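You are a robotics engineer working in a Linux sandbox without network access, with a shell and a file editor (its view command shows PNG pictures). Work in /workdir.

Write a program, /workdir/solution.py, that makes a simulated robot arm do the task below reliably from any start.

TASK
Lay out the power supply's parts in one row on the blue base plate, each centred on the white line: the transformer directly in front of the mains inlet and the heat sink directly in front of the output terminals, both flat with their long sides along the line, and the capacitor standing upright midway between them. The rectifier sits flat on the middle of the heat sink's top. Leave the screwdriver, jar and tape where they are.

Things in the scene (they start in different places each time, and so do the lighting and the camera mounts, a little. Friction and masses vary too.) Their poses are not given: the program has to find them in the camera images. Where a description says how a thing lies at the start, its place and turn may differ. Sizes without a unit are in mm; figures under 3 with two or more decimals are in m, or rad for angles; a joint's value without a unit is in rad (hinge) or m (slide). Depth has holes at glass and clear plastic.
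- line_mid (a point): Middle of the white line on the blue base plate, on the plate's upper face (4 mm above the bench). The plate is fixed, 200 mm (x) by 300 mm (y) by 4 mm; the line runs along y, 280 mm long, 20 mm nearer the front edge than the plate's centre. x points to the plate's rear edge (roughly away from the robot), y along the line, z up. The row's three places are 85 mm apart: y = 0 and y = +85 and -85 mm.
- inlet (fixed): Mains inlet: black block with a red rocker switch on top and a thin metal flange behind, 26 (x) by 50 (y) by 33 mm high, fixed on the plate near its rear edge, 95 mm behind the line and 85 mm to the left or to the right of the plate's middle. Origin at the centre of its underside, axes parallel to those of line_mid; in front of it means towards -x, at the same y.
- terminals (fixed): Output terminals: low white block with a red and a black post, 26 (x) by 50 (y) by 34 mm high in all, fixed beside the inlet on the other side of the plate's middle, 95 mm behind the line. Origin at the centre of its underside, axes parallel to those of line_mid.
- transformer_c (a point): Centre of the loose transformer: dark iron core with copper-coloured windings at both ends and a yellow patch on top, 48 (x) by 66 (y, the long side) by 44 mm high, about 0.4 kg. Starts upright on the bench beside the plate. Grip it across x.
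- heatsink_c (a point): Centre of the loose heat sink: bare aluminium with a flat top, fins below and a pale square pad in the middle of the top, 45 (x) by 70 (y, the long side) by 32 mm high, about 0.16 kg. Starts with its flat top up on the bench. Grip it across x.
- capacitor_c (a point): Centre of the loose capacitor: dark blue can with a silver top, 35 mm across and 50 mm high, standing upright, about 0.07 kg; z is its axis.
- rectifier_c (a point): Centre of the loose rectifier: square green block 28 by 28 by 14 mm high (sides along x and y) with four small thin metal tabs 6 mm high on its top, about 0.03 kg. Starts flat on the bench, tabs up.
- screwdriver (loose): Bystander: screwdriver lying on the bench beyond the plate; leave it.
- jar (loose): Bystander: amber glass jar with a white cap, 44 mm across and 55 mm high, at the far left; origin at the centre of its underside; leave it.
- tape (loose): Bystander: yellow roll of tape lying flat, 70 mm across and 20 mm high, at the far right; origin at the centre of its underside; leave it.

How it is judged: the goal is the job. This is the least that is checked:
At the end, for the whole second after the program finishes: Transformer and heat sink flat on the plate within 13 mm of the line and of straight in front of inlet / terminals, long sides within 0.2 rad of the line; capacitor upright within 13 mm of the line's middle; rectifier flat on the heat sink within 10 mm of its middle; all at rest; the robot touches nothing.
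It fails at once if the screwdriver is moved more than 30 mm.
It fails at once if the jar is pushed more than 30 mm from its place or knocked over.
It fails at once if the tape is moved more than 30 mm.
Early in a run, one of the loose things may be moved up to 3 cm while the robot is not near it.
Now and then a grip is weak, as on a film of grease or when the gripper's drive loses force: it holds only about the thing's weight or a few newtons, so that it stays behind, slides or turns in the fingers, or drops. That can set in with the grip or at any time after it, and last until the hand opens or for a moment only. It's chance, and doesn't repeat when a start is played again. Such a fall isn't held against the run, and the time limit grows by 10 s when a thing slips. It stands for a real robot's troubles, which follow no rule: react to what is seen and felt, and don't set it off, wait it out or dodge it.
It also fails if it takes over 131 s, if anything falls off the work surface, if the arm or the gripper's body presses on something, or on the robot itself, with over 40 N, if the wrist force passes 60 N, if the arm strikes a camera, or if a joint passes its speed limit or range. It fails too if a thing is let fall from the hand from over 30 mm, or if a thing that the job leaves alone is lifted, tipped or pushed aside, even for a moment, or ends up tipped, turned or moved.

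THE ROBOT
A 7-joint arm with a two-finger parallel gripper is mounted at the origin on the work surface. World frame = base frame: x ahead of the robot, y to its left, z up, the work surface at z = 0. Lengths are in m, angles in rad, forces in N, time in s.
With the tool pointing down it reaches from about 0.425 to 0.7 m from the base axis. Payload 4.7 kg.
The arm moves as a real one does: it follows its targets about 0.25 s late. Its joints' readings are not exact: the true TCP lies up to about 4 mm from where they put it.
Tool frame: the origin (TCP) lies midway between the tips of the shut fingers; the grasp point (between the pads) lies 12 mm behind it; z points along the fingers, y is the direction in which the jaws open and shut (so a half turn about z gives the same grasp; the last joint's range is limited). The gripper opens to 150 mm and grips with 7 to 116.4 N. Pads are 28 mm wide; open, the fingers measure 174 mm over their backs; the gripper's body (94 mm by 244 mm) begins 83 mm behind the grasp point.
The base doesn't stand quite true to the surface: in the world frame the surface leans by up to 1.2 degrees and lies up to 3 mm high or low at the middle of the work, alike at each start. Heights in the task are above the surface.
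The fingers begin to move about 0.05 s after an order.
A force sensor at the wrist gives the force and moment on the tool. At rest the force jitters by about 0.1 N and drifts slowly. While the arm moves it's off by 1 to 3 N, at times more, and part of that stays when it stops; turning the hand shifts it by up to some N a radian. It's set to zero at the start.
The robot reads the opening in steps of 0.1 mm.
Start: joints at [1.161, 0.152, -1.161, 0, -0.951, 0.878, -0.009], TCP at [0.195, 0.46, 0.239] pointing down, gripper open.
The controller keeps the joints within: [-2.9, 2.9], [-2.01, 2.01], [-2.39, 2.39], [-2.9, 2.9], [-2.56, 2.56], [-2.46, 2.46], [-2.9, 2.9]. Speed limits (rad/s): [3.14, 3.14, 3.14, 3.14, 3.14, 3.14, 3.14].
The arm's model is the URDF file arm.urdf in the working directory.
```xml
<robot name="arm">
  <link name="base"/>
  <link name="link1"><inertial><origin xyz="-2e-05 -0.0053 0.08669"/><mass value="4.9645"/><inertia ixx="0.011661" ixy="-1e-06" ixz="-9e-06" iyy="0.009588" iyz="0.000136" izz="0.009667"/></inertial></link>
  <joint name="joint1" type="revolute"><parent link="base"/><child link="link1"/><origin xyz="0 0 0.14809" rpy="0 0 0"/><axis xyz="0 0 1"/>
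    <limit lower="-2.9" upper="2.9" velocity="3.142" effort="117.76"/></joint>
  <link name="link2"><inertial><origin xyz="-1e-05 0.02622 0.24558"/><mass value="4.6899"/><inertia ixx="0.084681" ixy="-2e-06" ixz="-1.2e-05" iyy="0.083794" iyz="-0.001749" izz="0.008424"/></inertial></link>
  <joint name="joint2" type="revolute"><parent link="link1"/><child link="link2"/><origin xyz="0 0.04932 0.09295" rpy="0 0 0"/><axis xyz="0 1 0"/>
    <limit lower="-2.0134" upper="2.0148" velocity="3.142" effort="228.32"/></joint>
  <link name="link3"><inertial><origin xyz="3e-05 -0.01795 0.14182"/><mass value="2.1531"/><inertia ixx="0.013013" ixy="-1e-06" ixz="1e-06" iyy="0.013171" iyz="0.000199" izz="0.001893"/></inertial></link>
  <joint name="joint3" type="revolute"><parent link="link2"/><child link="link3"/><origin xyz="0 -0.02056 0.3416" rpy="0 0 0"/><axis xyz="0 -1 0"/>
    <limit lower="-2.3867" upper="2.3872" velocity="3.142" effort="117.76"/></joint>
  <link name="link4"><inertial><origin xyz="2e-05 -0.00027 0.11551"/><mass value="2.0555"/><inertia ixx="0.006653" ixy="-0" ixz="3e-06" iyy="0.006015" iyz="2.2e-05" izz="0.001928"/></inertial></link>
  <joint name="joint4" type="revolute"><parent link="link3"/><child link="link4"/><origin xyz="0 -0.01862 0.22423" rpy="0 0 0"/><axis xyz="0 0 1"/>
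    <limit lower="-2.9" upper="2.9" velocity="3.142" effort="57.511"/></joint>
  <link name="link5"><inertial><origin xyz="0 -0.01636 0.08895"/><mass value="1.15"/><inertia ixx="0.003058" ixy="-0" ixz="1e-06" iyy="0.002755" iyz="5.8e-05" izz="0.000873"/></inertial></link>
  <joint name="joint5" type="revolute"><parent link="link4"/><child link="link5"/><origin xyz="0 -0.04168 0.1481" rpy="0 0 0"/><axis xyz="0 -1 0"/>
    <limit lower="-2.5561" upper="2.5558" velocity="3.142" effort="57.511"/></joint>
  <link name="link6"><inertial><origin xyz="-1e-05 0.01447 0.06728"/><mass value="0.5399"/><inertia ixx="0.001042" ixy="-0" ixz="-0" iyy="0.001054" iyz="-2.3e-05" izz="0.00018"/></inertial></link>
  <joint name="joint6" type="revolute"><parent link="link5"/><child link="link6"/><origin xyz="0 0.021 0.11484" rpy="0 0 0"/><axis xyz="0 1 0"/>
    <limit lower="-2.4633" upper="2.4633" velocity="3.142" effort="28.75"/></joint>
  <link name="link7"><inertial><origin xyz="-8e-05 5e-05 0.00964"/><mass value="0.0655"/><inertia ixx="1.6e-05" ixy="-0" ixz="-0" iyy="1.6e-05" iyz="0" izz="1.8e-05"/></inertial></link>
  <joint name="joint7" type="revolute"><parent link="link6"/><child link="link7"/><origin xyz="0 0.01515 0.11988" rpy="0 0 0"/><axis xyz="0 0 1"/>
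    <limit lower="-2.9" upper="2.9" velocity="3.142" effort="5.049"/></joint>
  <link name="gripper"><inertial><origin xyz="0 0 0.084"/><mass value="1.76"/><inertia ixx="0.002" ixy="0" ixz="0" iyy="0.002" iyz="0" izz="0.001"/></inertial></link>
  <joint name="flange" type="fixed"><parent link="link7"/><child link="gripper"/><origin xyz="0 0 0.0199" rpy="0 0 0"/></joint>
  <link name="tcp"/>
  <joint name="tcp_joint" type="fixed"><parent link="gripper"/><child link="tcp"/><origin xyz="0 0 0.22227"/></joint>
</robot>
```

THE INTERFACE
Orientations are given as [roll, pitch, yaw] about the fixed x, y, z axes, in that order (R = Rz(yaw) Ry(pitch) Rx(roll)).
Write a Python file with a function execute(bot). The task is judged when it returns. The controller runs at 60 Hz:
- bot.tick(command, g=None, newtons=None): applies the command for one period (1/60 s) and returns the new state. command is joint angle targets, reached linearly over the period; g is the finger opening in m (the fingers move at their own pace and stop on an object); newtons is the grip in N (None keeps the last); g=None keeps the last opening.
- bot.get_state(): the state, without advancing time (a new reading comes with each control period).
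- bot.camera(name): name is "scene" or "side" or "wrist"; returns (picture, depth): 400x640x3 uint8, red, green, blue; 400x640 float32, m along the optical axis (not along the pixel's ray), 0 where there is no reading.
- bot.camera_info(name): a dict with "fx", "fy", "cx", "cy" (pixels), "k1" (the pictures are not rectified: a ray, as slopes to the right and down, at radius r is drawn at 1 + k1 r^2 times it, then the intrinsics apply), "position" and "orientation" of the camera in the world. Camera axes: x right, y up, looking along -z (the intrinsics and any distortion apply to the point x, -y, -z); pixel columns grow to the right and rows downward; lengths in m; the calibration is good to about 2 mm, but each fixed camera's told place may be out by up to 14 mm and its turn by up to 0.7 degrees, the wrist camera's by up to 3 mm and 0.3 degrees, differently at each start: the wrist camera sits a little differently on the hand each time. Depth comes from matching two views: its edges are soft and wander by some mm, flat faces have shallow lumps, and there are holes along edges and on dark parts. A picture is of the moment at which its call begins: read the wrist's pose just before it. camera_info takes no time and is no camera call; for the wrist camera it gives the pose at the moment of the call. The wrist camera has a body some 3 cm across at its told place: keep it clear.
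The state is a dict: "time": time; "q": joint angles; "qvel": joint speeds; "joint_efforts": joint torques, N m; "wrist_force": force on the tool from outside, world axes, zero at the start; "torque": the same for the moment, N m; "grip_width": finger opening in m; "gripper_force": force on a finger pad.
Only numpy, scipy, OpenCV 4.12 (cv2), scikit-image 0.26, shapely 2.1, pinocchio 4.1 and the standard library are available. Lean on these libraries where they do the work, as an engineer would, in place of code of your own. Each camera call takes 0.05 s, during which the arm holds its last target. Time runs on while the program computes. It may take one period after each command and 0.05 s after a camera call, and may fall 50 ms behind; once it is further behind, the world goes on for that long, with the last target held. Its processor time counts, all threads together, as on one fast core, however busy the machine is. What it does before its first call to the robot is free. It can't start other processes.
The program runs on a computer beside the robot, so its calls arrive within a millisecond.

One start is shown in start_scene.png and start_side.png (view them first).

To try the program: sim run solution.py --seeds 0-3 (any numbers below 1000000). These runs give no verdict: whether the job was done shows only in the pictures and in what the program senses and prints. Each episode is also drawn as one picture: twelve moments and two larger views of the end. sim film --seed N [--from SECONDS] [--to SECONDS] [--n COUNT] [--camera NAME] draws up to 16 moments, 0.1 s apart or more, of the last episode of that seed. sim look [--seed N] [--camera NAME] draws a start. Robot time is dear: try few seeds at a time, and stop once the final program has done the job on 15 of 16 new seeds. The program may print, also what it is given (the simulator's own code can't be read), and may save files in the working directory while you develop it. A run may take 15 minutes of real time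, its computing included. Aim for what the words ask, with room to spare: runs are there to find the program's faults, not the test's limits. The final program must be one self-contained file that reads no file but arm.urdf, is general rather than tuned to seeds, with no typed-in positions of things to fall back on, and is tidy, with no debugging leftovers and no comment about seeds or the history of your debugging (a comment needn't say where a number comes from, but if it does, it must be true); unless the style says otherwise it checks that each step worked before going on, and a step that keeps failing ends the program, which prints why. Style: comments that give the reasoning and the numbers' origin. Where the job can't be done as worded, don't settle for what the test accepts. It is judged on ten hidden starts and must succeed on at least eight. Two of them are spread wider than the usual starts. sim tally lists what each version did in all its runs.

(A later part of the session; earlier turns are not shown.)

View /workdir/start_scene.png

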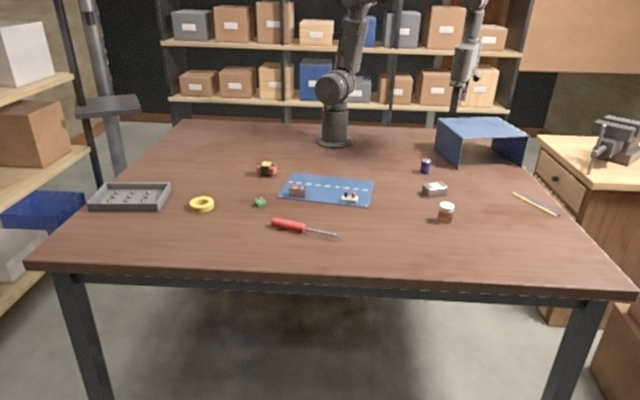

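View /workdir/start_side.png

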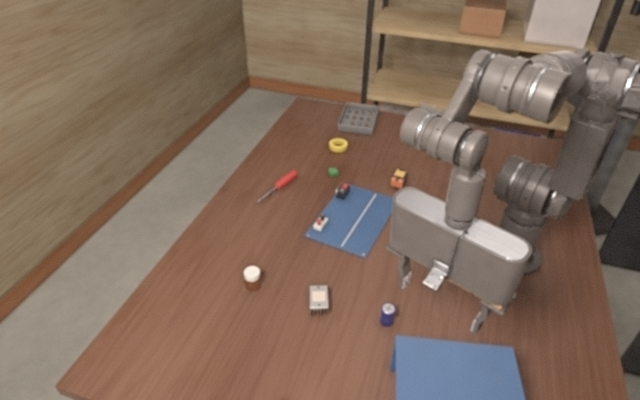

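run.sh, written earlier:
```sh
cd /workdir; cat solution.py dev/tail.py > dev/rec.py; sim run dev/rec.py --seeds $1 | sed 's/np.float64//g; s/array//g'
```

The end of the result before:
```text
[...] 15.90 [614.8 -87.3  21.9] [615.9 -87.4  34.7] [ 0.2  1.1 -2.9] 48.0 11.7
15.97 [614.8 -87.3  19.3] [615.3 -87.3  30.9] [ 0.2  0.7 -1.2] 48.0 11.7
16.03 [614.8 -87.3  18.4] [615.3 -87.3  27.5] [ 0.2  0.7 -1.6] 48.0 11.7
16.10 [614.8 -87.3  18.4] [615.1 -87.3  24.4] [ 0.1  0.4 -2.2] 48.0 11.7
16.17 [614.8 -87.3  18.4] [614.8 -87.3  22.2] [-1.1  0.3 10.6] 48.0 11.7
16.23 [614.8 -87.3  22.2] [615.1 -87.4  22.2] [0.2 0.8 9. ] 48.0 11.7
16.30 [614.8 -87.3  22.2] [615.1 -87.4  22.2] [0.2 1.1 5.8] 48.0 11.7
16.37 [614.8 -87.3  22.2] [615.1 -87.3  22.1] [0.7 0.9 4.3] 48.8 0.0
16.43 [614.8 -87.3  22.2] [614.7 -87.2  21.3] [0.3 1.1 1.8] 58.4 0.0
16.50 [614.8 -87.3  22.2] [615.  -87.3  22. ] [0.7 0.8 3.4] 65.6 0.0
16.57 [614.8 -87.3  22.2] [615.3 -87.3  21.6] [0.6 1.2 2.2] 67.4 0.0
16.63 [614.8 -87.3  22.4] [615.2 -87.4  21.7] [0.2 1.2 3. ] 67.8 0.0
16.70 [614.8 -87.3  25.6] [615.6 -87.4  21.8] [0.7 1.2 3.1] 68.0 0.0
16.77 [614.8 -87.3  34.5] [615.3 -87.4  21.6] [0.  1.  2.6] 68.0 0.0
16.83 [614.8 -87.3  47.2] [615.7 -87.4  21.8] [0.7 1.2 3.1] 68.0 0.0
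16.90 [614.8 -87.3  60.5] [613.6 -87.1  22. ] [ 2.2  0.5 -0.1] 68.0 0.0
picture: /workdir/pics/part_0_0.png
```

```bash
cd /workdir; sed -i "s/s\['wrist_force'\],/s['wrist_force'],s['torque']*1000,/" dev/lg.py; python dev/lg.py 419756 9.6 12.4 5; echo;  python dev/lg.py 419756 15.9 17.8 4; echo; python dev/lg.py 419756 53.1 54.8 4; sim film --seed 1 --from 11 --to 17 --n 6 --camera scene
```

```text
9.60 [447.5 331.5  56.2] [447.8 332.1  60.9] [0.6 2.1 3.1] [21.5 -6.3 31.9] 76.0 0.0
9.68 [447.5 331.5  49.7] [447.9 332.1  60.1] [1.1 1.8 3.2] [ 23.5 -15.5  29.6] 76.0 0.0
9.77 [447.5 331.5  43. ] [448.2 331.9  58.3] [0.6 1.9 3.7] [  8.1 -14.   27.3] 76.0 0.0
9.85 [447.5 331.5  36.4] [449.  331.5  55.7] [0.3 1.5 3.9] [ 5.2 17.  17.6] 76.0 0.0
9.93 [447.5 331.5  29.7] [449.7 331.3  50.5] [1.1 2.1 2.9] [ 46.7 -31.7  19.1] 76.0 0.0
10.02 [447.5 331.5  23. ] [449.4 330.2  43.3] [0.6 2.3 2.4] [12.5 11.3 20.1] 76.0 0.0
10.10 [447.5 331.5  16.4] [449.7 329.4  36.2] [1.8 1.9 2.8] [ 22.7 -11.9  23.3] 76.0 0.0
10.18 [447.5 331.5   9.8] [449.8 328.9  29.1] [1.5 1.5 3.9] [-60.1 -62.7  31. ] 76.0 0.0
10.27 [447.5 331.5   5.9] [448.8 330.   22.1] [1.3 1.3 3.6] [46.1  3.4 19.2] 76.0 0.0
10.35 [447.5 331.5   5.4] [448.2 330.4  15.7] [1.2 1.4 2.7] [ 18.8 -15.8  22.2] 76.0 0.0
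10.43 [447.5 331.5   5.4] [447.6 330.8  11. ] [0.6 1.9 2.9] [22.3 -7.1 29.5] 76.0 0.0
10.52 [447.5 331.5   5.4] [447.5 331.2   8.4] [1.1 1.6 2.4] [ 31.3 -10.4  24.8] 76.0 0.0
10.60 [447.5 331.5   5.4] [447.6 331.5   7.1] [1.3 2.1 2.5] [34.4 -9.2 17.6] 76.0 0.0
10.68 [447.5 331.5   5.4] [447.6 331.6   6.4] [0.7 1.7 2.7] [25.5 -8.  20.8] 76.0 0.0
10.77 [447.5 331.5   5.4] [447.6 331.6   6. ] [0.8 1.9 2.6] [28.2 -8.1 28.8] 76.0 0.0
10.85 [447.5 331.5   5.4] [447.6 331.6   5.7] [0.8 2.  2.9] [ 25.8 -17.5  24.7] 71.2 0.0
10.93 [447.5 331.5   5.4] [447.8 331.8   5.6] [ 2.3  4.2 -0.4] [ 258.1 -173.3   39.4] 55.6 0.0
11.02 [447.5 331.5   5.4] [448.1 332.    5.7] [0.2 2.  4.9] [110.9  73.8  25.4] 48.0 25.0
11.10 [447.5 331.5   5.4] [448.1 332.    5.7] [0.7 1.9 4.1] [ 66.3 -17.8  34.8] 48.0 25.0
11.18 [447.5 331.5   5.7] [448.1 332.    5.7] [0.8 1.7 4.4] [ -2.7 -46.4  19.8] 48.0 25.0
11.27 [447.5 331.5   8.9] [448.1 332.    5.7] [0.8 1.7 4. ] [ 33.8 -58.3  19.6] 48.0 25.0
11.35 [447.5 331.5  16.2] [448.1 332.    5.7] [0.7 1.8 4.2] [ 49.2 -24.6  23.6] 48.0 25.0
11.43 [447.5 331.5  24.5] [448.1 332.    5.7] [2.  2.9 2.5] [ 300.8 -344.7   27.8] 48.0 25.0
11.52 [447.5 331.5  32.9] [444.5 329.3   6.2] [ 1.4  1.3 -3.3] [ 83.  -64.5  17.9] 48.0 25.0
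11.60 [447.5 331.5  40.9] [438.5 324.8  11.3] [-4.6 -1.1 -1.9] [-377.9  521.3   18.1] 48.0 25.0
11.68 [447.5 331.5  46.1] [442.2 327.6  21.2] [-0.6  0.7 -2.4] [ 41.2 -18.   17.1] 48.0 25.0
11.77 [447.5 331.5  47.3] [448.5 332.2  31.6] [ 3.5  3.8 -0.7] [ 326.7 -419.7   24.7] 48.0 25.0
11.85 [447.5 331.5  47.3] [448.8 332.4  39. ] [0.1 1.5 0.9] [  7.8 -23.   22.8] 48.0 25.0
11.93 [447.6 331.2  47.3] [447.5 331.5  42.3] [ 0.8  1.3 -1. ] [-1.5 23.3 25.5] 48.0 25.0
12.02 [448.7 328.5  47.3] [447.3 331.3  44.4] [ 1.5  1.3 -1.7] [ 24.9 -14.6  24.7] 48.0 25.0
12.10 [451.6 321.   47.4] [447.3 331.3  45.6] [ 1.4  2.  -1.9] [ 32.8 -39.   24.3] 48.0 25.0
12.18 [456.4 309.   47.6] [447.3 330.6  46.6] [ 0.1  2.1 -2. ] [65.5 65.8 20.8] 48.0 25.0
12.27 [461.9 295.3  47.7] [448.7 329.2  48.8] [ 0.5  2.7 -2.3] [64.4 27.7 25. ] 48.0 25.0
12.35 [467.5 281.3  47.9] [453.5 322.6  51.6] [ 1.1  4.5 -0.7] [385.4  61.3  22. ] 48.0 25.0

15.90 [614.8 -87.3  21.9] [615.9 -87.4  34.7] [ 0.2  1.1 -2.9] [17.1 51.  -2.1] 48.0 11.7
15.97 [614.8 -87.3  19.3] [615.3 -87.3  30.9] [ 0.2  0.7 -1.2] [ 5.4 39.5  8.5] 48.0 11.7
16.03 [614.8 -87.3  18.4] [615.3 -87.3  27.5] [ 0.2  0.7 -1.6] [ -1.6 -33.1   9.7] 48.0 11.7
16.10 [614.8 -87.3  18.4] [615.1 -87.3  24.4] [ 0.1  0.4 -2.2] [-8.8 -9.4  4.7] 48.0 11.7
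16.17 [614.8 -87.3  18.4] [614.8 -87.3  22.2] [-1.1  0.3 10.6] [ -29.7 -102.1   -0.7] 48.0 11.7
16.23 [614.8 -87.3  22.2] [615.1 -87.4  22.2] [0.2 0.8 9. ] [124.5  42.1  10.3] 48.0 11.7
16.30 [614.8 -87.3  22.2] [615.1 -87.4  22.2] [0.2 1.1 5.8] [103.2  27.9  17.5] 48.0 11.7
16.37 [614.8 -87.3  22.2] [615.1 -87.3  22.1] [0.7 0.9 4.3] [ -8.7 -25.3   5. ] 48.8 0.0
16.43 [614.8 -87.3  22.2] [614.7 -87.2  21.3] [0.3 1.1 1.8] [21.8 38.7 14.9] 58.4 0.0
16.50 [614.8 -87.3  22.2] [615.  -87.3  22. ] [0.7 0.8 3.4] [ -0.4 -24.5  11.1] 65.6 0.0
16.57 [614.8 -87.3  22.2] [615.3 -87.3  21.6] [0.6 1.2 2.2] [ 13.9 -29.1   3.6] 67.4 0.0
16.63 [614.8 -87.3  22.4] [615.2 -87.4  21.7] [0.2 1.2 3. ] [ 2.7 46.3  6.6] 67.8 0.0
16.70 [614.8 -87.3  25.6] [615.6 -87.4  21.8] [0.7 1.2 3.1] [ 15.7 -30.6  10.1] 68.0 0.0
16.77 [614.8 -87.3  34.5] [615.3 -87.4  21.6] [0.  1.  2.6] [-0.5 32.8  7.7] 68.0 0.0
16.83 [614.8 -87.3  47.2] [615.7 -87.4  21.8] [0.7 1.2 3.1] [  9.5 -25.3   9.1] 68.0 0.0
16.90 [614.8 -87.3  60.5] [613.6 -87.1  22. ] [ 2.2  0.5 -0.1] [ -12.9 -116.5    4.5] 68.0 0.0
16.97 [614.8 -87.3  72.4] [608.5 -86.4  27.7] [-0.5  0.2  1.8] [25.  39.1  6.9] 68.0 0.0
17.03 [614.8 -87.3  79.3] [608.8 -86.5  39.3] [0.  1.5 2.3] [22.9 96.5 17.5] 68.0 0.0
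17.10 [614.8 -87.3  81.1] [614.  -87.2  52.3] [0.6 1.6 3.2] [ 22.1 -26.   10.1] 68.0 0.0
17.17 [614.8 -87.3  81.2] [618.1 -87.8  63.4] [3.3 1.9 4.5] [  -8.1 -200.4   10.7] 68.0 0.0
17.23 [614.8 -87.2  81.3] [617.3 -87.7  70.7] [0.7 1.  3.5] [19.8 20.5 11.3] 68.0 0.0
17.30 [614.2 -86.9  82.3] [616.2 -87.5  74.5] [0.9 0.6 3. ] [15.  11.4  9.9] 68.0 0.0
17.37 [612.3 -85.6  85.9] [615.3 -87.4  76.8] [0.9 0.5 2. ] [14.5 -1.4 23.3] 68.0 0.0
17.43 [608.5 -83.   93.3] [614.5 -87.3  78.8] [0.8 0.9 2.1] [ 13.1 -29.3  10.5] 68.0 0.0
17.50 [602.8 -79.3 104.1] [612.9 -87.1  81.4] [1.4 1.2 1.3] [ -0.  -43.4  24.8] 68.0 0.0
17.57 [596.3 -74.9 116.7] [610.7 -86.7  86.2] [0.4 0.8 0.9] [-45.6 -23.9  16.5] 68.0 0.0
17.63 [589.5 -70.5 129.6] [608.3 -85.1  94.1] [ 0.2 -0.1  1.5] [-37.5 -41.2  15. ] 68.0 0.0
17.70 [582.8 -66.  142.5] [605.  -82.3 104.3] [1.7 2.6 1.2] [ -7.5 -31.9  11.4] 68.0 0.0
17.77 [576.1 -61.5 155.4] [600.7 -78.9 116. ] [-0.3  0.6  2.7] [ -5.7 -19.9   8.4] 68.0 0.0

53.10 [594.4 -10.9  17.4] [594.5 -10.8  17.4] [0.2 1.3 8. ] [50.7 50.5 -0.2] 34.7 8.0
53.17 [594.4 -10.9  17.4] [594.5 -10.8  17.4] [0.3 1.3 8.9] [54.4 44.7  4.5] 34.7 8.0
53.23 [594.4 -10.9  17.4] [594.5 -10.8  17.4] [0.3 1.4 8.8] [36.5 50.6  0.5] 34.6 15.0
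53.30 [594.4 -10.9  17.4] [594.2 -10.8  16.4] [0.7 0.9 2.3] [-16.8 -23.3  11.5] 42.1 0.0
53.37 [594.4 -10.9  17.4] [593.9 -10.8  17. ] [-0.2  1.   3.8] [ 3.2 38.8 13.6] 51.6 0.0
53.43 [594.4 -10.9  17.4] [594.5 -10.8  16.8] [0.4 1.2 3.1] [ 21.  -32.9   6.6] 54.2 0.0
53.50 [594.4 -10.9  17.5] [594.4 -10.8  16.7] [-0.1  1.2  2.4] [-1.5 35.1  2.7] 54.8 0.0
53.57 [594.4 -10.9  19.5] [595.  -10.8  17. ] [1.  1.5 3.4] [ 15.3 -22.5  10.3] 54.9 0.0
53.63 [594.4 -10.9  26.9] [594.9 -10.8  16.6] [0.1 1.  2.1] [ 5.3 34.2 -1. ] 55.0 0.0
53.70 [594.4 -10.9  39.1] [595.2 -10.8  17. ] [0.9 1.2 3.4] [ 17.8 -28.    2.7] 55.0 0.0
53.77 [594.4 -10.9  52.4] [593.2 -10.8  16.8] [1.2 1.7 1. ] [  -2.2 -174.6    8.5] 55.0 0.0
53.83 [594.4 -10.9  65.6] [587.5 -10.7  20.7] [ 0.6  0.7 -1.2] [18.1 40.3 16.2] 55.0 0.0
53.90 [594.4 -10.9  76.3] [586.6 -10.7  31.3] [-1.9  0.4  0.9] [ 11.2 163.5  12.8] 55.0 0.0
53.97 [594.4 -10.9  81.5] [592.  -10.8  44.6] [1.8 2.5 3. ] [  9.  -25.4  17.4] 55.0 0.0
54.03 [594.4 -10.9  82.4] [596.9 -10.9  57.3] [2.7 0.9 4.7] [   9.  -225.     8.9] 55.0 0.0
54.10 [594.4 -10.9  82.4] [596.8 -10.9  67.1] [-0.1 -0.8  3.5] [18.9 18.5 10.9] 55.0 0.0
54.17 [594.3 -10.9  82.6] [596.1 -10.9  73. ] [0.5 0.4 3.6] [ 7.3  0.9 13.5] 55.0 0.0
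54.23 [593.7 -11.1  84. ] [595.3 -10.9  76.4] [0.  1.6 3.8] [20.3 15.1  3.9] 55.0 0.0
54.30 [591.9 -11.4  88.6] [594.6 -10.9  78.6] [0.7 1.1 3.4] [  9.3 -13.4  18.4] 55.0 0.0
54.37 [588.4 -12.1  96.9] [593.8 -10.9  80.6] [1.1 0.8 1.9] [ 21.6 -19.9  14. ] 55.0 0.0
54.43 [583.8 -13.  108.2] [592.4 -10.9  83.6] [1.4 0.6 2.5] [  6.1 -35.8  17.3] 55.0 0.0
54.50 [578.6 -14.  120.8] [590.3 -10.8  88.6] [1.6 1.1 2.2] [ 14.9 -40.2  15.2] 55.0 0.0
54.57 [573.3 -15.  133.6] [587.4 -10.8  96. ] [ 0.2 -0.2  2.7] [  4.3 -27.4  19.5] 55.0 0.0
54.63 [568.1 -16.1 146.5] [584.  -11.1 105.5] [-0.1  1.   0.9] [ 37.8 -24.7  22. ] 55.0 0.0
54.70 [562.8 -17.1 159.3] [580.  -11.9 116.4] [-0.3  0.   1.9] [  4.8 -15.7   2.7] 55.0 0.0
54.77 [557.5 -18.1 172.1] [575.5 -12.7 128.1] [1.5 0.8 2.5] [ 22.1 -11.6   2.9] 55.0 0.0
picture: /workdir/pics/part_1_1.png
```

```bash
cd /workdir; cat > dev/t2.py <<'E'
import sys,pickle,glob;sys.path.insert(0,'.')
import solution as S
from solution import *
np.set_printoptions(precision=3,suppress=True)
orig=S.rectangle;got=[]
def rc(xy):
    r=orig(xy);got.append((r,xy));return r
S.rectangle=rc
for f in glob.glob('dev/r_*.pk'):
  for t,a,pl in pickle.load(open(f,'rb'))['shots']:
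    if not pl or abs(a[3][2]-.26)>.01:continue
    pl=Plate(*pl);v=View(*a,pl)
    for P in PARTS[:2]:
        got.clear();s=v.find(P)
        if s and pl.covers(s.xy):
            r,xy=[g for g in got if g[0][0] is s.xy][0]
            w,e=np.linalg.eigh(np.cov(xy.T))
            print(round(t),P.name,wrap(np.array([s.yaw,bearing(e[:,1])])-pl.yaw-np.pi/2,np.pi),pl.local(s.xy)*1000,pl.local(xy.mean(0))*1000,r[1]*1000,round(s.misfit*1000,1))
E
python dev/t2.py
```

```text
19 transformer [0.006 0.005] [ -0.496 -78.184] [  0.31  -77.817] [50.409 66.233] 3.5
30 transformer [ 0.004 -0.007] [  0.416 -86.48 ] [  0.702 -85.01 ] [48.083 66.34 ] 1.5
43 transformer [ 0.01  -0.023] [ -0.737 -86.928] [  0.473 -85.314] [48.361 67.53 ] 2.7
43 heat sink [0.005 0.045] [-2.426 85.818] [-1.503 85.731] [44.946 69.358] 1.0
56 transformer [ 0.014 -0.015] [  0.021 -86.359] [  0.491 -85.024] [48.227 68.547] 3.5
56 heat sink [ 0.008 -0.   ] [-2.79  85.994] [-1.862 85.521] [46.031 70.038] 1.6
70 transformer [-0.008 -0.055] [ -0.299 -86.468] [  0.667 -85.212] [49.413 65.824] 2.4
70 heat sink [ 0.002 -0.002] [-2.633 85.894] [-1.893 85.416] [43.835 69.194] 2.0
19 transformer [ 0.014 -0.051] [ -1.49  -77.916] [ -0.987 -77.9  ] [48.101 66.224] 1.4
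30 transformer [0.02  0.056] [-30.777 -88.776] [-29.65  -87.696] [48.643 67.622] 2.6
41 transformer [-0.05  -0.081] [ -0.226 -85.83 ] [  0.524 -85.482] [48.553 70.537] 5.8
55 transformer [-0.086 -0.048] [ -0.496 -86.49 ] [  0.425 -85.576] [47.392 67.901] 3.0
55 heat sink [-0.019 -0.027] [-1.074 83.292] [-0.373 82.823] [46.133 67.437] 2.7
67 transformer [-0.063 -0.036] [  0.634 -83.39 ] [  0.597 -83.178] [48.78  67.496] 2.2
67 heat sink [-0.026 -0.072] [-1.153 83.365] [-0.634 82.858] [47.057 67.894] 2.4
80 transformer [ 0.037 -0.063] [ -0.062 -84.667] [  1.108 -83.715] [49.398 67.109] 2.6
80 heat sink [ 0.003 -0.021] [-0.014 82.577] [ 0.318 83.151] [45.713 69.102] 0.9
93 transformer [0.014 0.036] [ -0.431 -84.124] [  0.944 -83.859] [49.155 67.109] 2.3
93 heat sink [ 0.008 -0.024] [-0.533 83.426] [-0.649 83.461] [46.779 70.28 ] 2.7
```

```bash
cd /workdir; cat > dev/ed.py <<'E'
s=open('solution.py').read()
def rep(a,b):
    global s
    assert s.count(a)==1,(s.count(a),a)
    s=s.replace(a,b)
def between(a,b,new):
    global s
    i=s.index(a);j=s.index(b,i);s=s[:i]+new+s[j:]
def save():open('solution.py','w').write(s)
E
PYTHONPATH=dev python - <<'E'
from ed import *
rep('''    def find(self, part):
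''','''    def edge_direction(self, pixels, height):
        """Direction, to within a quarter turn, of the colour edges among the pixels."""
        rows, columns = pixels
        here = self.project(pixels, height)
        right = (self.project((rows, columns + 1), height) - here) @ (1, 1j)
        down = (self.project((rows + 1, columns), height) - here) @ (1, 1j)
        rightward = self.colour[rows, columns + 1] - self.colour[rows, columns - 1]
        downward = self.colour[rows + 1, columns] - self.colour[rows - 1, columns]
        edges = rightward * down[:, None] - downward * right[:, None]
        # Taken four times, the angles of all four sides of a rectangle agree.
        return np.angle(np.sum(np.abs(edges) ** 2 * np.exp(4j * np.angle(edges)))) / 4

    def find(self, part):
''')
rep('''            misfit = np.abs(size - (part.width, part.length)).max()
''','''            # Depth edges wander enough to turn the rectangle by 0.1 rad; colour edges do not.
            finer = wrap(self.edge_direction(pixels, level) - yaw, np.pi / 2)
            yaw += finer if abs(finer) < 0.2 else 0
            misfit = np.abs(size - (part.width, part.length)).max()
''')
between('    def push(self):','    def jaws(','''    def steady_push(self, seconds=0.1):
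        """The upward force on the hand, averaged while standing still."""
        readings = []
        for _ in range(round(seconds / DT)):
            self.tick()
            readings.append(self.state["wrist_force"][2])
        return np.mean(readings)

    def lower(self, z, speed, most_push, within=0.001, abort=lambda: False):
        """Go down to z, unless the upward force passes most_push or abort() holds. True if so."""
        def stop():
            return self.state["wrist_force"][2] > most_push or abort()

        if self.move([self.at_height(z)], speed, stop, 0.25) or self.settle(within, stop):
            # The target is ahead of the arm: take it back, or the force would keep rising.
            self.move([self.at_height(self.pose()[2])], ramp=0.05)
            return True
        return False

    def rise(self, z, speed, until=None):
        """Go straight up to z. True if until() cut that short.

        Joint 2 sticks when it reverses, and a brisk start was seen to swing the
        hand 10 mm sideways. A small step and a pause let it break loose first.
        """
        self.move([self.at_height(self.target[2] + 0.006)], ramp=0.1)
        self.settle(0.004)
        return self.move([self.at_height(z)], speed, until, 0.3)

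''')
rep('''        # The last millimetres go slowly, as the bench may be a little higher than measured.
        z, unloaded = seen.base + part.tip_height, self.arm.push()
        if self.arm.lower(z, 0.08, 8.0, unloaded):
''','''        z = seen.base + part.tip_height
        if self.arm.lower(z, 0.06, self.arm.steady_push() + 2 * FORCE_ERROR):
            # Near the bottom this is the bench; higher up, a finger has landed on something.
''')
rep('''SHUT = 0.004 ''','''FORCE_ERROR = 3.0   # of the wrist sensor in motion, from the task
SHUT = 0.004 ''')
rep("self.arm.move(route[:1], 0.10, must_stop, 0.3)","self.arm.rise(route[0, 2], 0.10, must_stop)")
rep('''            return free or self.arm.state["grip_width"] < SHUT
''','''            return free or self.lost(part)
''')
rep('''    def pick(self''','''    def lost(self, part):
        """The jaws are shut, or closing on nothing."""
        width = self.arm.state["grip_width"]
        return width < SHUT or (width < part.width - 0.004 and self.arm.state["gripper_force"] < 0.1)

    def pick(self''')
between('''        if not stopped:
            self.arm.settle(0.0015)''','    def transfer(','''        self.arm.settle(0.0015)
        return not stopped

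    def set_down(self, part, z):
        """Lower the part until it is felt to stand, which should be with the TCP at z.

        False if it left the hand before that.
        """
        def lost():
            return self.lost(part)

        # A part that has slid down lands early. In a light grip it slides back up,
        # which bounds the force while the lagging arm comes to a stop.
        self.arm.tick(newtons=max(8.0, 4 * part.weight))
        standing = self.arm.steady_push() + part.weight + FORCE_ERROR
        if not lost() and self.arm.lower(z + 0.004, 0.05, standing + FORCE_ERROR, 0.006, lost):
            self.arm.steady_push(0.2)
        # The slow stage finds the surface, or confirms a touch felt in the fast one.
        if not lost() and not self.arm.lower(z - 0.012, 0.008, standing, abort=lost):
            print(f"{part.name}: no touch was felt on setting it down")
        return not lost()

    def let_go(self, part):
        """Open the hand, as far as the neighbours allow, and draw it up clear of the part."""
        hand, width = self.arm.target, max(self.arm.state["grip_width"], part.width)
        height = hand[2] - plane_z(self.bench, hand)
        roomy = self.obstacles.floor(hand[:2], hand[3], width + 0.032, margin=0.006) <= height + 0.003
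        self.arm.jaws(width + (0.032 if roomy else 0.014))
        self.arm.rise(hand[2] + part.height + 0.015, 0.15)

''')
between('''        if self.arm.state["grip_width"] < SHUT:
            print''','    # ---- checking','''        if not arrived:
            print(f"{part.name}: the grip failed on the way")
            base = plane_z(self.bench, self.arm.target) + PLATE_THICKNESS
        self.seen[part] = Sighting(self.arm.target[:2], self.arm.target[3], base, np.inf)
        if self.set_down(part, base + tip_height):
            self.let_go(part)
            return arrived
        print(f"{part.name}: slipped out of the hand")
        # The fingertips may rest on the fallen part: opening them now would drag it.
        self.arm.rise(self.arm.target[2] + 0.05, 0.15)
        return False

''')
rep('''    def locate(self''','''    def measure_aim(self):
        """Find how far the plate seems shifted when seen the way parts are seen for gripping.

        The camera's and the joints' errors shift it by up to some 7 mm between the
        two views. Aiming at the plate as seen from close by, with the hand turned as
        for placing, cancels the like error made in gripping the part.
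        """
        end = PLATE_SIZE[1] / 2
        view = self.look_at(self.plate.world(LINE_TO_CENTRE, end - 0.03), CLOSE_HEIGHT, self.place_yaw)
        pixels = view.blue_sheet()
        if pixels is not None:
            x, y = self.plate.local(view.project(pixels, PLATE_THICKNESS)).T
            if abs(np.ptp(x) - PLATE_SIZE[0]) < 0.005:
                shift = ((x.min() + x.max()) / 2 - LINE_TO_CENTRE, y.max() - end)
                self.learn_aim(-axes(self.plate.yaw) @ shift)

    def locate(self''')
rep('''self.survey())
''','''self.survey())
        self.measure_aim()
''')
rep("Keep the mean miss of the placings so far, to aim the next one off by it.","Fold a miss into the running mean that the next placing is aimed off by.")
rep("0.014, 25.0)","0.014, 45.0)");rep("0.009, 20.0)","0.009, 25.0)");rep("least five times","least ten times")
rep("GOOD_TURN = 0.08","GOOD_TURN = 0.1")
save()
E
sed -i "s/'measure_plate',/'measure_plate','measure_aim',/; s/rr={p.name/r0=r;r=s.aim_error@axes(s.plate.yaw)*1000 if k=='measure_aim' else r\n            rr={p.name/; s/;return r$/;return r0/" dev/tail.py
python dev/t2.py | cut -c1-34; sh dev/run.sh 2-5
```

```text
19 transformer [0.002 0.005] [ -0.
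30 transformer [-0.002 -0.007] [  
43 transformer [-0.    -0.023] [ -
43 heat sink [-0.008  0.045] [-2.4
56 transformer [ 0.001 -0.015] [  
56 heat sink [-0.01 -0.  ] [-2.79 
70 transformer [ 0.003 -0.055] [ -
70 heat sink [ 0.035 -0.002] [-2.6
19 transformer [-0.002 -0.051] [ -
30 transformer [0.003 0.056] [-30.
41 transformer [-0.034 -0.081] [ -
55 transformer [-0.035 -0.048] [ -
55 heat sink [-0.005 -0.027] [-1.0
67 transformer [ 0.021 -0.036] [  
67 heat sink [ 0.001 -0.072] [-1.1
80 transformer [ 0.017 -0.063] [ -
80 heat sink [-0.01  -0.021] [-0.0
93 transformer [0.02  0.036] [ -0.
93 heat sink [-0.003 -0.024] [-0.5
seed 2: ran (66.76 s, 0.81 s of it while the program computed)
  peaks (forces smoothed over 0.04 s; joint_speed as a share of its limit): {'wrist_N': 8.39, 'joint_speed': 0.61}
  printed:
    dev/r_515051.pk
    0.0-6.0 survey [] Plate(xy=([0.5582, 0.0046]), yaw=(-0.24208200887847475))
    6.0-7.8 measure_plate [] None [ 0.4855  0.0217  0.2601 -0.2399] w0.1500 g0.0 fz6.0
    7.8-9.6 measure_aim [] [-2.0394  2.6505] [0.5849 0.0254 0.1153 1.324 ] w0.1500 g0.0 fz4.5
    9.6-11.4 locate ['transformer'] Sighting(xy=([ 0.3896, -0.184 ]), yaw=(1.2659276307821963), base=(-0.003129811025639223), misfit=(0.0020285614371191307))
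    11.4-14.3 pick ['transformer'] True [ 0.3901 -0.1842  0.0111  1.2658] w0.0478 g45.0 fz5.3
    14.3-17.6 carry ['transformer'] True [ 0.5402 -0.0801  0.0519  1.329 ] w0.0478 g45.0 fz3.0
    17.6-18.8 set_down ['transformer', 0.0142] True [ 0.5407 -0.0799  0.0215  1.3328] w0.0480 g15.6 fz7.9
    20.4-22.3 inspect [] {'transformer': (([0.5, 2.7]), -0.009)}
    22.3-24.2 locate ['heat sink'] Sighting(xy=([0.3811, 0.4038]), yaw=(1.3764534201301803), base=(-0.009025873295393273), misfit=(0.0016899792499680127))
    24.2-27.4 pick ['heat sink'] True [0.381  0.4041 0.0002 1.3764] w0.0449 g25.0 fz5.2
    27.4-31.9 carry ['heat sink'] True [0.5802 0.0856 0.0379 1.3304] w0.0449 g25.0 fz3.8
    31.9-33.8 set_down ['heat sink', 0.0073] True [0.5811 0.0844 0.0079 1.3299] w0.0450 g8.0 fz8.9
    35.3-37.0 inspect [] {'transformer': (([-0.2,  1.7]), -0.012), 'heat sink': (([-0.1, -1.1]), -0.002)}
    37.0-38.6 locate ['capacitor'] Sighting(xy=([ 0.6314, -0.2607]), yaw=(1.4509146629571976), base=(-0.0012314982078234643), misfit=(0.0035854711357249866))
    38.6-41.7 pick ['capacitor'] True [ 0.6315 -0.2607  0.016  -0.1198] w0.0346 g15.0 fz5.0
    41.7-46.5 carry ['capacitor'] True [0.5599 0.0033 0.0572 1.33  ] w0.0346 g15.0 fz4.1
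    46.5-48.5 set_down ['capacitor', 0.0162] True [0.5607 0.0024 0.0171 1.3297] w0.0347 g8.0 fz6.0
    50.2-52.0 inspect [] {'transformer': (([-0.3,  2.4]), 0.008), 'heat sink': (([-0.2, -1.4]), -0.018), 'capacitor': (([-0.7, -0.3]), 0.0)}
    52.0-53.7 locate ['rectifier'] Sighting(xy=([0.5701, 0.4049]), yaw=(1.145447500451757), base=(-0.009462012892942231), misfit=(0.0010777854919433588))
    53.7-56.5 pick ['rectifier'] True [ 0.5701  0.4051 -0.0053  1.1455] w0.0279 g14.9 fz5.2
    56.5-60.5 carry ['rectifier'] True [0.5805 0.0847 0.0537 1.3301] w0.0279 g14.9 fz3.7
    60.5-62.3 set_down ['rectifier', 0.0343] True [0.5806 0.0837 0.0344 1.3299] w0.0281 g8.0 fz7.6
    63.7-65.4 inspect [] {'transformer': (([-0.7,  3.2]), -0.008), 'heat sink': (([ 0.4, -1.8]), -0.009), 'capacitor': (([0.4, 0.7]), 0.0), 'rectifier': (([-0.9, -1.2]), 0.0)}
    transformer: in place, 3.3 mm and 0.01 rad off
    heat sink: in place, 1.8 mm and 0.01 rad off
    capacitor: in place, 0.8 mm and 0.00 rad off
    rectifier: in place, 1.5 mm and 0.00 rad off
seed 3: ran (79.24 s, 0.68 s of it while the program computed)
  peaks (forces smoothed over 0.04 s; joint_speed as a share of its limit): {'wrist_N': 9.14, 'joint_speed': 0.63}
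  printed:
    dev/r_531158.pk
    0.0-9.1 survey [] Plate(xy=([0.4196, 0.0652]), yaw=(0.054710495890041955))
    9.1-10.3 measure_plate [] None [0.3463 0.0604 0.2617 0.0568] w0.1500 g0.0 fz6.0
    10.3-12.1 measure_aim [] [0.9753 2.8547] [0.4405 0.0934 0.1164 1.6216] w0.1500 g0.0 fz3.8
    12.1-13.9 locate ['transformer'] Sighting(xy=([ 0.4604, -0.2533]), yaw=(0.007810170326255413), base=(0.0005985848807963934), misfit=(0.0012445541896100518))
    13.9-16.9 pick ['transformer'] True [ 0.4607 -0.2537  0.0148  0.0082] w0.0478 g45.0 fz4.3
    16.9-20.8 carry ['transformer'] True [ 0.4238 -0.0229  0.055   1.624 ] w0.0478 g45.0 fz2.7
    20.8-23.0 set_down ['transformer', 0.0167] True [ 0.424  -0.0219  0.0163  1.6276] w0.0480 g15.6 fz8.0
    24.6-26.2 inspect [] {'transformer': (([-1.5,  1.2]), 0.002)}
    26.2-28.2 locate ['heat sink'] Sighting(xy=([ 0.3911, -0.3364]), yaw=(0.9807539569768338), base=(0.0013930810867640656), misfit=(0.0012543877972432532))
    28.2-31.1 pick ['heat sink'] True [ 0.3912 -0.3366  0.0106  0.9809] w0.0449 g25.0 fz4.9
    31.1-36.7 carry ['heat sink'] True [0.4153 0.1459 0.0413 1.6252] w0.0449 g25.0 fz3.3
    36.7-38.9 set_down ['heat sink', 0.0104] True [0.4151 0.147  0.0093 1.6277] w0.0450 g8.0 fz9.1
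    40.3-42.1 inspect [] {'transformer': (([-1.5,  1.3]), -0.002), 'heat sink': (([-0.1, -0.3]), -0.017)}
    42.1-43.6 locate ['capacitor'] Sighting(xy=([0.5202, 0.3092]), yaw=(0.13169798475870437), base=(-0.00486036154771733), misfit=(0.004032230586728684))
    43.6-46.6 pick ['capacitor'] True [0.5203 0.3093 0.0123 0.1319] w0.0346 g15.0 fz5.6
    46.6-47.5 carry ['capacitor'] False [0.5198 0.309  0.0172 0.1316] w0.0349 g2.6 fz3.0
    capacitor: the grip failed on the way
    47.5-49.2 set_down ['capacitor', 0.0172] True [0.5217 0.3101 0.0172 0.1316] w0.0347 g8.0 fz11.5
    50.8-52.1 locate ['capacitor'] Sighting(xy=([0.5193, 0.3127]), yaw=(0.1099712258284302), base=(-0.005016038448416832), misfit=(0.0031336202417521913))
    52.1-55.2 pick ['capacitor'] True [0.5193 0.3128 0.0122 0.1101] w0.0346 g15.0 fz4.9
    55.2-59.8 carry ['capacitor'] True [0.4189 0.0628 0.0603 1.6294] w0.0346 g15.0 fz4.1
    59.8-62.0 set_down ['capacitor', 0.0191] True [0.4198 0.0624 0.0191 1.6274] w0.0347 g8.0 fz8.4
    63.6-65.3 inspect [] {'transformer': (([-0.3,  2. ]), -0.001), 'heat sink': (([-0.2, -0.6]), -0.006), 'capacitor': (([0.7, 1. ]), 0.0)}
    65.3-67.0 locate ['rectifier'] Sighting(xy=([0.3139, 0.3032]), yaw=(1.3620895191024158), base=(-0.005485401836529975), misfit=(0.0016794300079345688))
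    67.0-69.7 pick ['rectifier'] True [ 0.3139  0.3035 -0.0013  1.3618] w0.0279 g14.9 fz5.3
    69.7-72.9 carry ['rectifier'] True [0.4135 0.1461 0.0565 1.6275] w0.0279 g14.9 fz3.8
    72.9-74.8 set_down ['rectifier', 0.0376] True [0.4147 0.1467 0.0366 1.6274] w0.0281 g7.9 fz6.8
    76.1-77.9 inspect [] {'transformer': (([-1.2,  1.2]), 0.001), 'heat sink': (([-1. , -0.3]), 0.055), 'capacitor': (([0.7, 1.7]), 0.0), 'rectifier': (([-0.7, -2.5]), 0.0)}
    transformer: in place, 1.7 mm and 0.00 rad off
    heat sink: in place, 1.0 mm and 0.06 rad off
    capacitor: in place, 1.8 mm and 0.00 rad off
    rectifier: in place, 2.6 mm and 0.00 rad off
seed 4: ran (66.48 s, 0.58 s of it while the program computed)
  peaks (forces smoothed over 0.04 s; joint_speed as a share of its limit): {'wrist_N': 8.31, 'joint_speed': 0.61}
  printed:
    dev/r_413539.pk
    0.0-4.8 survey [] Plate(xy=([0.5944, 0.0111]), yaw=(-0.245273807444935))
    4.8-6.5 measure_plate [] None [ 0.5215  0.0285  0.2601 -0.2426] w0.1500 g0.0 fz5.4
    6.5-8.4 measure_aim [] [1.2898 2.9788] [0.6241 0.0325 0.1153 1.3211] w0.1500 g0.0 fz5.1
    8.4-9.8 locate ['transformer'] Sighting(xy=([0.4609, 0.2261]), yaw=(1.3794970691506816), base=(-0.007849661689152111), misfit=(0.0019471114802796854))
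    9.8-12.7 pick ['transformer'] True [0.4614 0.2264 0.0064 1.3793] w0.0478 g45.0 fz5.6
    12.7-16.8 carry ['transformer'] True [ 0.5754 -0.0705  0.0531  1.3281] w0.0478 g45.0 fz4.3
    16.8-19.1 set_down ['transformer', 0.0144] True [ 0.5762 -0.0713  0.0137  1.3271] w0.0480 g15.6 fz8.4
    20.7-22.4 inspect [] {'transformer': (([-0.8,  0.6]), -0.01)}
    22.4-24.0 locate ['heat sink'] Sighting(xy=([ 0.392 , -0.3241]), yaw=(1.8178891643370272), base=(-0.001308315040812441), misfit=(0.0009997025720288183))
    24.0-27.0 pick ['heat sink'] True [ 0.3917 -0.324   0.0079 -1.3235] w0.0450 g24.9 fz5.6
    27.0-32.1 carry ['heat sink'] True [0.6163 0.0933 0.0398 1.3301] w0.0450 g24.9 fz4.3
    32.1-34.2 set_down ['heat sink', 0.008] True [0.6173 0.0926 0.0073 1.3273] w0.0450 g8.0 fz6.7
    35.8-37.4 inspect [] {'transformer': (([-0.9,  0.8]), 0.003), 'heat sink': (([-2.3,  0.4]), -0.009)}
    37.4-39.1 locate ['capacitor'] Sighting(xy=([ 0.5715, -0.2223]), yaw=(1.7907544578126748), base=(-0.001993058272250152), misfit=(0.002764784865304286))
    39.1-42.1 pick ['capacitor'] True [ 0.5717 -0.2223  0.0152 -0.0417] w0.0346 g15.0 fz5.2
    42.1-46.5 carry ['capacitor'] True [0.5967 0.011  0.0585 1.3282] w0.0346 g15.0 fz4.1
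    46.5-48.7 set_down ['capacitor', 0.0167] True [0.5975 0.0098 0.0166 1.3274] w0.0347 g8.0 fz8.1
    50.3-52.1 inspect [] {'transformer': (([-0.9,  0.3]), -0.001), 'heat sink': (([-1.7, -0. ]), -0.031), 'capacitor': (([-0.4, -1.4]), 0.0)}
    52.1-53.8 locate ['rectifier'] Sighting(xy=([0.5642, 0.2895]), yaw=(2.706403147970011), base=(-0.008580639100150306), misfit=(0.001247367858886718))
    53.8-56.5 pick ['rectifier'] True [ 0.5643  0.2895 -0.0044 -0.4353] w0.0281 g14.9 fz5.0
    56.5-60.0 carry ['rectifier'] True [0.6151 0.0938 0.0547 1.3286] w0.0281 g14.9 fz4.0
    60.0-62.0 set_down ['rectifier', 0.0349] True [0.6165 0.0935 0.0339 1.3274] w0.0281 g7.9 fz7.4
    63.4-65.1 inspect [] {'transformer': (([0.2, 1.4]), -0.004), 'heat sink': (([-1.9, -0.6]), 0.002), 'capacitor': (([-0.7, -1.3]), 0.0), 'rectifier': (([-0.5, -0.7]), 0.0)}
    transformer: in place, 1.4 mm and 0.00 rad off
    heat sink: in place, 2.0 mm and 0.00 rad off
    capacitor: in place, 1.5 mm and 0.00 rad off
    rectifier: in place, 0.9 mm and 0.00 rad off
seed 5: ran (74.62 s, 0.77 s of it while the program computed)
  peaks (forces smoothed over 0.04 s; joint_speed as a share of its limit): {'wrist_N': 10.49, 'joint_speed': 0.61}
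  printed:
    dev/r_451410.pk
    0.0-4.8 survey [] Plate(xy=([0.5832, 0.0705]), yaw=(-0.12708631353469002))
    4.8-6.6 measure_plate [] None [ 0.5089  0.0792  0.2601 -0.1247] w0.1500 g0.0 fz6.3
    6.6-8.5 measure_aim [] [ 2.9956 -1.1556] [0.6073 0.0928 0.1153 1.4386] w0.1500 g0.0 fz5.0
    8.5-10.1 locate ['transformer'] Sighting(xy=([0.4637, 0.3934]), yaw=(0.8118645214143858), base=(-0.009482765078036144), misfit=(0.0012920757457962756))
    10.1-13.2 pick ['transformer'] True [0.4636 0.3936 0.0047 0.8124] w0.0478 g45.0 fz5.8
    13.2-17.1 carry ['transformer'] True [0.5913 0.1578 0.0498 1.446 ] w0.0478 g45.0 fz3.4
    17.1-19.4 set_down ['transformer', 0.0117] True [0.5921 0.1565 0.0115 1.445 ] w0.0480 g15.6 fz8.9
    21.0-22.7 inspect [] {'transformer': (([-1. , -1.6]), -0.004)}
    22.7-24.5 locate ['heat sink'] Sighting(xy=([ 0.6095, -0.3912]), yaw=(1.6420178794998106), base=(-0.0007807343893240365), misfit=(0.001615002185574671))
    24.5-27.3 pick ['heat sink'] True [ 0.6094 -0.3911  0.0086 -1.4995] w0.0449 g25.0 fz5.5
    27.3-32.1 carry ['heat sink'] True [ 0.5711 -0.0124  0.0395  1.4442] w0.0449 g25.0 fz3.9
    32.1-34.0 set_down ['heat sink', 0.0085] True [ 0.5712 -0.0112  0.0084  1.445 ] w0.0450 g8.0 fz7.1
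    35.6-37.3 inspect [] {'transformer': (([ 0.1, -1.2]), -0.007), 'heat sink': (([-0. ,  4.1]), 0.006)}
    37.3-39.0 locate ['capacitor'] Sighting(xy=([ 0.4214, -0.1702]), yaw=(0.11054758382259379), base=(-0.002170385756553969), misfit=(0.005238166406970439))
    39.0-42.1 pick ['capacitor'] True [ 0.4215 -0.1702  0.015   0.1108] w0.0346 g15.0 fz6.3
    42.1-46.2 carry ['capacitor'] True [0.5808 0.0723 0.0568 1.4471] w0.0346 g15.0 fz3.9
    46.2-48.0 set_down ['capacitor', 0.0155] True [0.5819 0.0718 0.0193 1.445 ] w0.0347 g8.0 fz8.5
    49.6-51.4 inspect [] {'transformer': (([-0.8,  0. ]), -0.007), 'heat sink': (([0.3, 3.6]), 0.001), 'capacitor': (([-0.4,  1.2]), 0.0)}
    51.4-53.2 locate ['rectifier'] Sighting(xy=([0.3572, 0.35  ]), yaw=(1.2641084685771145), base=(-0.00926889290055096), misfit=(0.0010783309936523433))
    53.2-55.9 pick ['rectifier'] True [ 0.3575  0.3498 -0.0051 -0.3061] w0.0279 g15.0 fz5.3
    55.9-56.8 carry ['rectifier'] False [ 0.357   0.3493 -0.0001 -0.3066] w0.0279 g2.3 fz3.7
    rectifier: the grip failed on the way
    56.8-58.4 set_down ['rectifier', -0.0008] True [ 0.3591  0.3514 -0.0002 -0.3066] w0.0279 g8.0 fz12.9
    59.8-60.9 locate ['rectifier'] Sighting(xy=([0.3588, 0.3527]), yaw=(1.2565989702237261), base=(-0.009050450904188158), misfit=(0.0014468135833740244))
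    60.9-63.7 pick ['rectifier'] True [ 0.3589  0.3527 -0.0049 -0.3142] w0.0279 g15.0 fz5.8
    63.7-68.3 carry ['rectifier'] True [ 0.5707 -0.0095  0.0555  1.4474] w0.0279 g15.0 fz4.4
    68.3-70.0 set_down ['rectifier', 0.0354] True [ 0.5719 -0.0092  0.0353  1.445 ] w0.0279 g8.0 fz6.5
    71.5-73.2 inspect [] {'transformer': (([-0.1, -0.4]), -0.01), 'heat sink': (([0.1, 3.6]), -0.003), 'capacitor': (([-0.6,  0.7]), 0.0), 'rectifier': (([1.5, 0.6]), 0.0)}
    transformer: in place, 0.4 mm and 0.01 rad off
    heat sink: in place, 3.6 mm and 0.00 rad off
    capacitor: in place, 1.0 mm and 0.00 rad off
    rectifier: in place, 1.6 mm and 0.00 rad off
seed 2 drawn, picture: /workdir/pics/film_13_2.png
seed 3 drawn, picture: /workdir/pics/film_13_3.png
seed 4 drawn, picture: /workdir/pics/film_13_4.png
seed 5 drawn, picture: /workdir/pics/film_13_5.png
4 run
```

```bash
cd /workdir; cat > dev/t3.py <<'E'
import sys,pickle,glob,os;sys.path.insert(0,'.')
import solution as S
from solution import *
np.set_printoptions(precision=1,suppress=True,linewidth=220)
SS=S.Sighting;got=[]
def mk(*a):
    s=SS(*a);got.append(s);return s
S.Sighting=mk;maps=[];ends=[]
for f in sorted(glob.glob('dev/r_*.pk'),key=os.path.getmtime)[-int(sys.argv[1]):]:
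  r=pickle.load(open(f,'rb'));print(f);tr={P:[] for P in PARTS};o=Obstacles();pm=[]
  for t,a,pl in r['shots']:
    v=View(*a,pl and Plate(*pl))
    if t<14:o.update(v)
    if not pl:pm.append(v.find_plate()[1]*1000)
    for P in PARTS:
        got.clear();v.find(P)
        for s in got:
            if s.misfit>.018:continue
            for c in tr[P]:
                if np.linalg.norm(c[0]-s.xy)<.014:c[1].append((t,s.misfit));break
            else:tr[P].append((s.xy,[(t,s.misfit)]))
  print(' plate',np.array(pm))
  for P in PARTS:
    for xy,l in tr[P]:print(' ',P.name[:4],(xy*1000).round(),' '.join('%.0fs:%.0f'%(t,m*1000) for t,m in l))
  class B:
    def get_state(s):return r['log'][0][1]
  arm=Arm(B());T=np.array([l[1]['time'] for l in r['log']]);X=np.array([arm.forward(np.array(l[1]['q'])).translation.copy() for l in r['log']])
  sw=[]
  for k,t0,t1 in r['ev']:
    if k in('set_down','pick'):
        x=X[(T>t1)&(T<t1+2)];x=x[:np.argmax(x[:,2]>x[0,2]+.03) or None];sw.append(np.linalg.norm(x[:,:2]-x[0,:2],axis=1).max()*1000)
  print(' swing',np.array(sw))
  maps.append(cv2.applyColorMap(np.clip(o.grid/.07*255,0,255).astype('u1'),cv2.COLORMAP_TURBO));ends.append(a[1][:200,140:500,::-1])
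cv2.imwrite('m.png',np.hstack([np.vstack(maps),np.vstack(ends)]))
E
python dev/t3.py 6
```

View /workdir/m.png

```text
dev/r_419756.pk
 plate [3.4 2.9 3.1 2.2]
  tran [456. 359.] 2s:6 3s:10
  tran [447. 335.] 6s:10 8s:2
  tran [612. -81.] 19s:4 21s:2 30s:1 43s:3 44s:6 56s:3 70s:2
  heat [707. -58.] 2s:15 21s:17
  heat [591. 344.] 3s:3 6s:6 32s:2
  heat [566.  77.] 43s:1 56s:2 70s:2
  capa [ 656. -208.] 3s:5 5s:3 6s:2 19s:2 30s:4 43s:4 44s:3
  capa [592.  -6.] 56s:6 70s:5
  capa [564.  75.] 70s:16
  rect [ 388. -347.] 3s:5 5s:2 58s:1
  rect [565.  74.] 70s:2
 swing [ 12.1   7.9   9.8   8.1   7.9   9.    5.4   8.9 181.2   7.1]
dev/r_189727.pk
 plate [2.5 1.7 2.  1.2]
  tran [653. 190.] 2s:3 3s:6 6s:9 8s:1
  tran [ 556. -203.] 19s:1 21s:1 41s:6 55s:3 67s:2 80s:3 93s:2
  tran [ 525. -205.] 30s:3 32s:1
  tran [ 552. -217.] 57s:1
  heat [331. 348.] 2s:3
  heat [ 646. -241.] 32s:17 57s:18
  heat [342. 362.] 43s:2
  heat [602. -48.] 55s:3 67s:2 80s:1 93s:3
  capa [ 323. -377.] 5s:5 6s:4 19s:3 30s:3 41s:1 55s:3 67s:4 68s:3
  capa [ 578. -130.] 80s:4 93s:4
  capa [602. -50.] 93s:16
  rect [ 501. -339.] 3s:6 5s:3 6s:6 19s:6 30s:6 41s:6 55s:6 67s:6 80s:6 82s:2
  rect [602. -50.] 93s:1
 swing [  8.9   6.6  10.7  11.6  10.7   7.5   8.6   7.9  11.1   7.7   8.    8.3 174.5   6.4]
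dev/r_413539.pk
 plate [0.5 0.7 0.3 1.1]
  tran [472. 214.] 2s:5 3s:5
  tran [461. 226.] 10s:2
  tran [577. -68.] 22s:3 37s:2 39s:7 52s:3 65s:2
  heat [670. -87.] 2s:17
  heat [ 392. -323.] 5s:3 6s:6 22s:5 24s:1
  heat [617.  97.] 37s:1 52s:3 65s:2
  capa [ 572. -214.] 2s:8 3s:4 5s:4 6s:3 22s:2 24s:3 37s:2 39s:3
  capa [598.  12.] 52s:4 65s:4
  capa [616.  94.] 65s:17
  rect [561. 291.] 2s:2 3s:4 5s:11 6s:4 22s:5 37s:5 52s:4 54s:1
  rect [616.  95.] 65s:1
 swing [ 5.2  3.5  3.2  3.8  3.1  3.4 35.3  3. ]
dev/r_515051.pk
 plate [1.4 1.  0.2 1.  0.8]
  tran [ 388. -182.] 6s:3 11s:2
  tran [541. -74.] 22s:6 37s:5 39s:6 52s:5 65s:4
  heat [381. 404.] 2s:2 3s:5 24s:2
  heat [631. -99.] 6s:14
  heat [580.  88.] 37s:1 52s:1 65s:2
  capa [ 632. -261.] 3s:2 39s:4
  capa [559.   6.] 52s:4 65s:6
  capa [579.  86.] 65s:18
  rect [569. 402.] 3s:4 8s:5 22s:5 24s:4 37s:5 52s:5 54s:1
  rect [579.  86.] 65s:0
 swing [ 5.3  2.9  3.8  3.7  2.7  3.5 43.6  2.8]
dev/r_451410.pk
 plate [2.  1.  2.7 0.5]
  tran [463. 392.] 2s:6 3s:10 10s:1
  tran [593. 154.] 23s:3 37s:4 51s:2 73s:3
  heat [ 611. -385.] 3s:3 24s:2
  heat [574. -10.] 37s:2 51s:1 73s:1
  capa [ 425. -168.] 3s:4 7s:4 23s:4 37s:5 39s:5
  capa [584.  72.] 51s:5 73s:4
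  rect [357. 350.] 2s:3 53s:1 61s:1
  rect [575. -10.] 73s:3
 swing [ 4.2  3.9  2.3  3.5  3.5  3.6  3.1  5.4 57.   3.3]
dev/r_531158.pk
 plate [  0.5   0.4   0.4   1.5 100.3   0.4   1.2]
  tran [ 484. -248.] 3s:5
  tran [ 459. -252.] 5s:4 6s:7 9s:7 10s:11 14s:1
  tran [423. -18.] 26s:5 42s:2 65s:4 78s:5
  heat [ 398. -330.] 3s:3 5s:1 6s:2 9s:3 28s:1
  heat [415. 150.] 42s:1 65s:3 78s:3
  capa [519. 310.] 2s:4 3s:2 9s:2 44s:4 52s:3
  capa [421.  67.] 65s:4 78s:6
  capa [413. 148.] 78s:17
  rect [316. 301.] 9s:4 10s:4 26s:5 42s:5 65s:5 67s:2
  rect [414. 148.] 78s:2
 swing [ 5.2  3.3  4.   3.3  3.2  5.3  3.3  2.9 41.   4.2]
```

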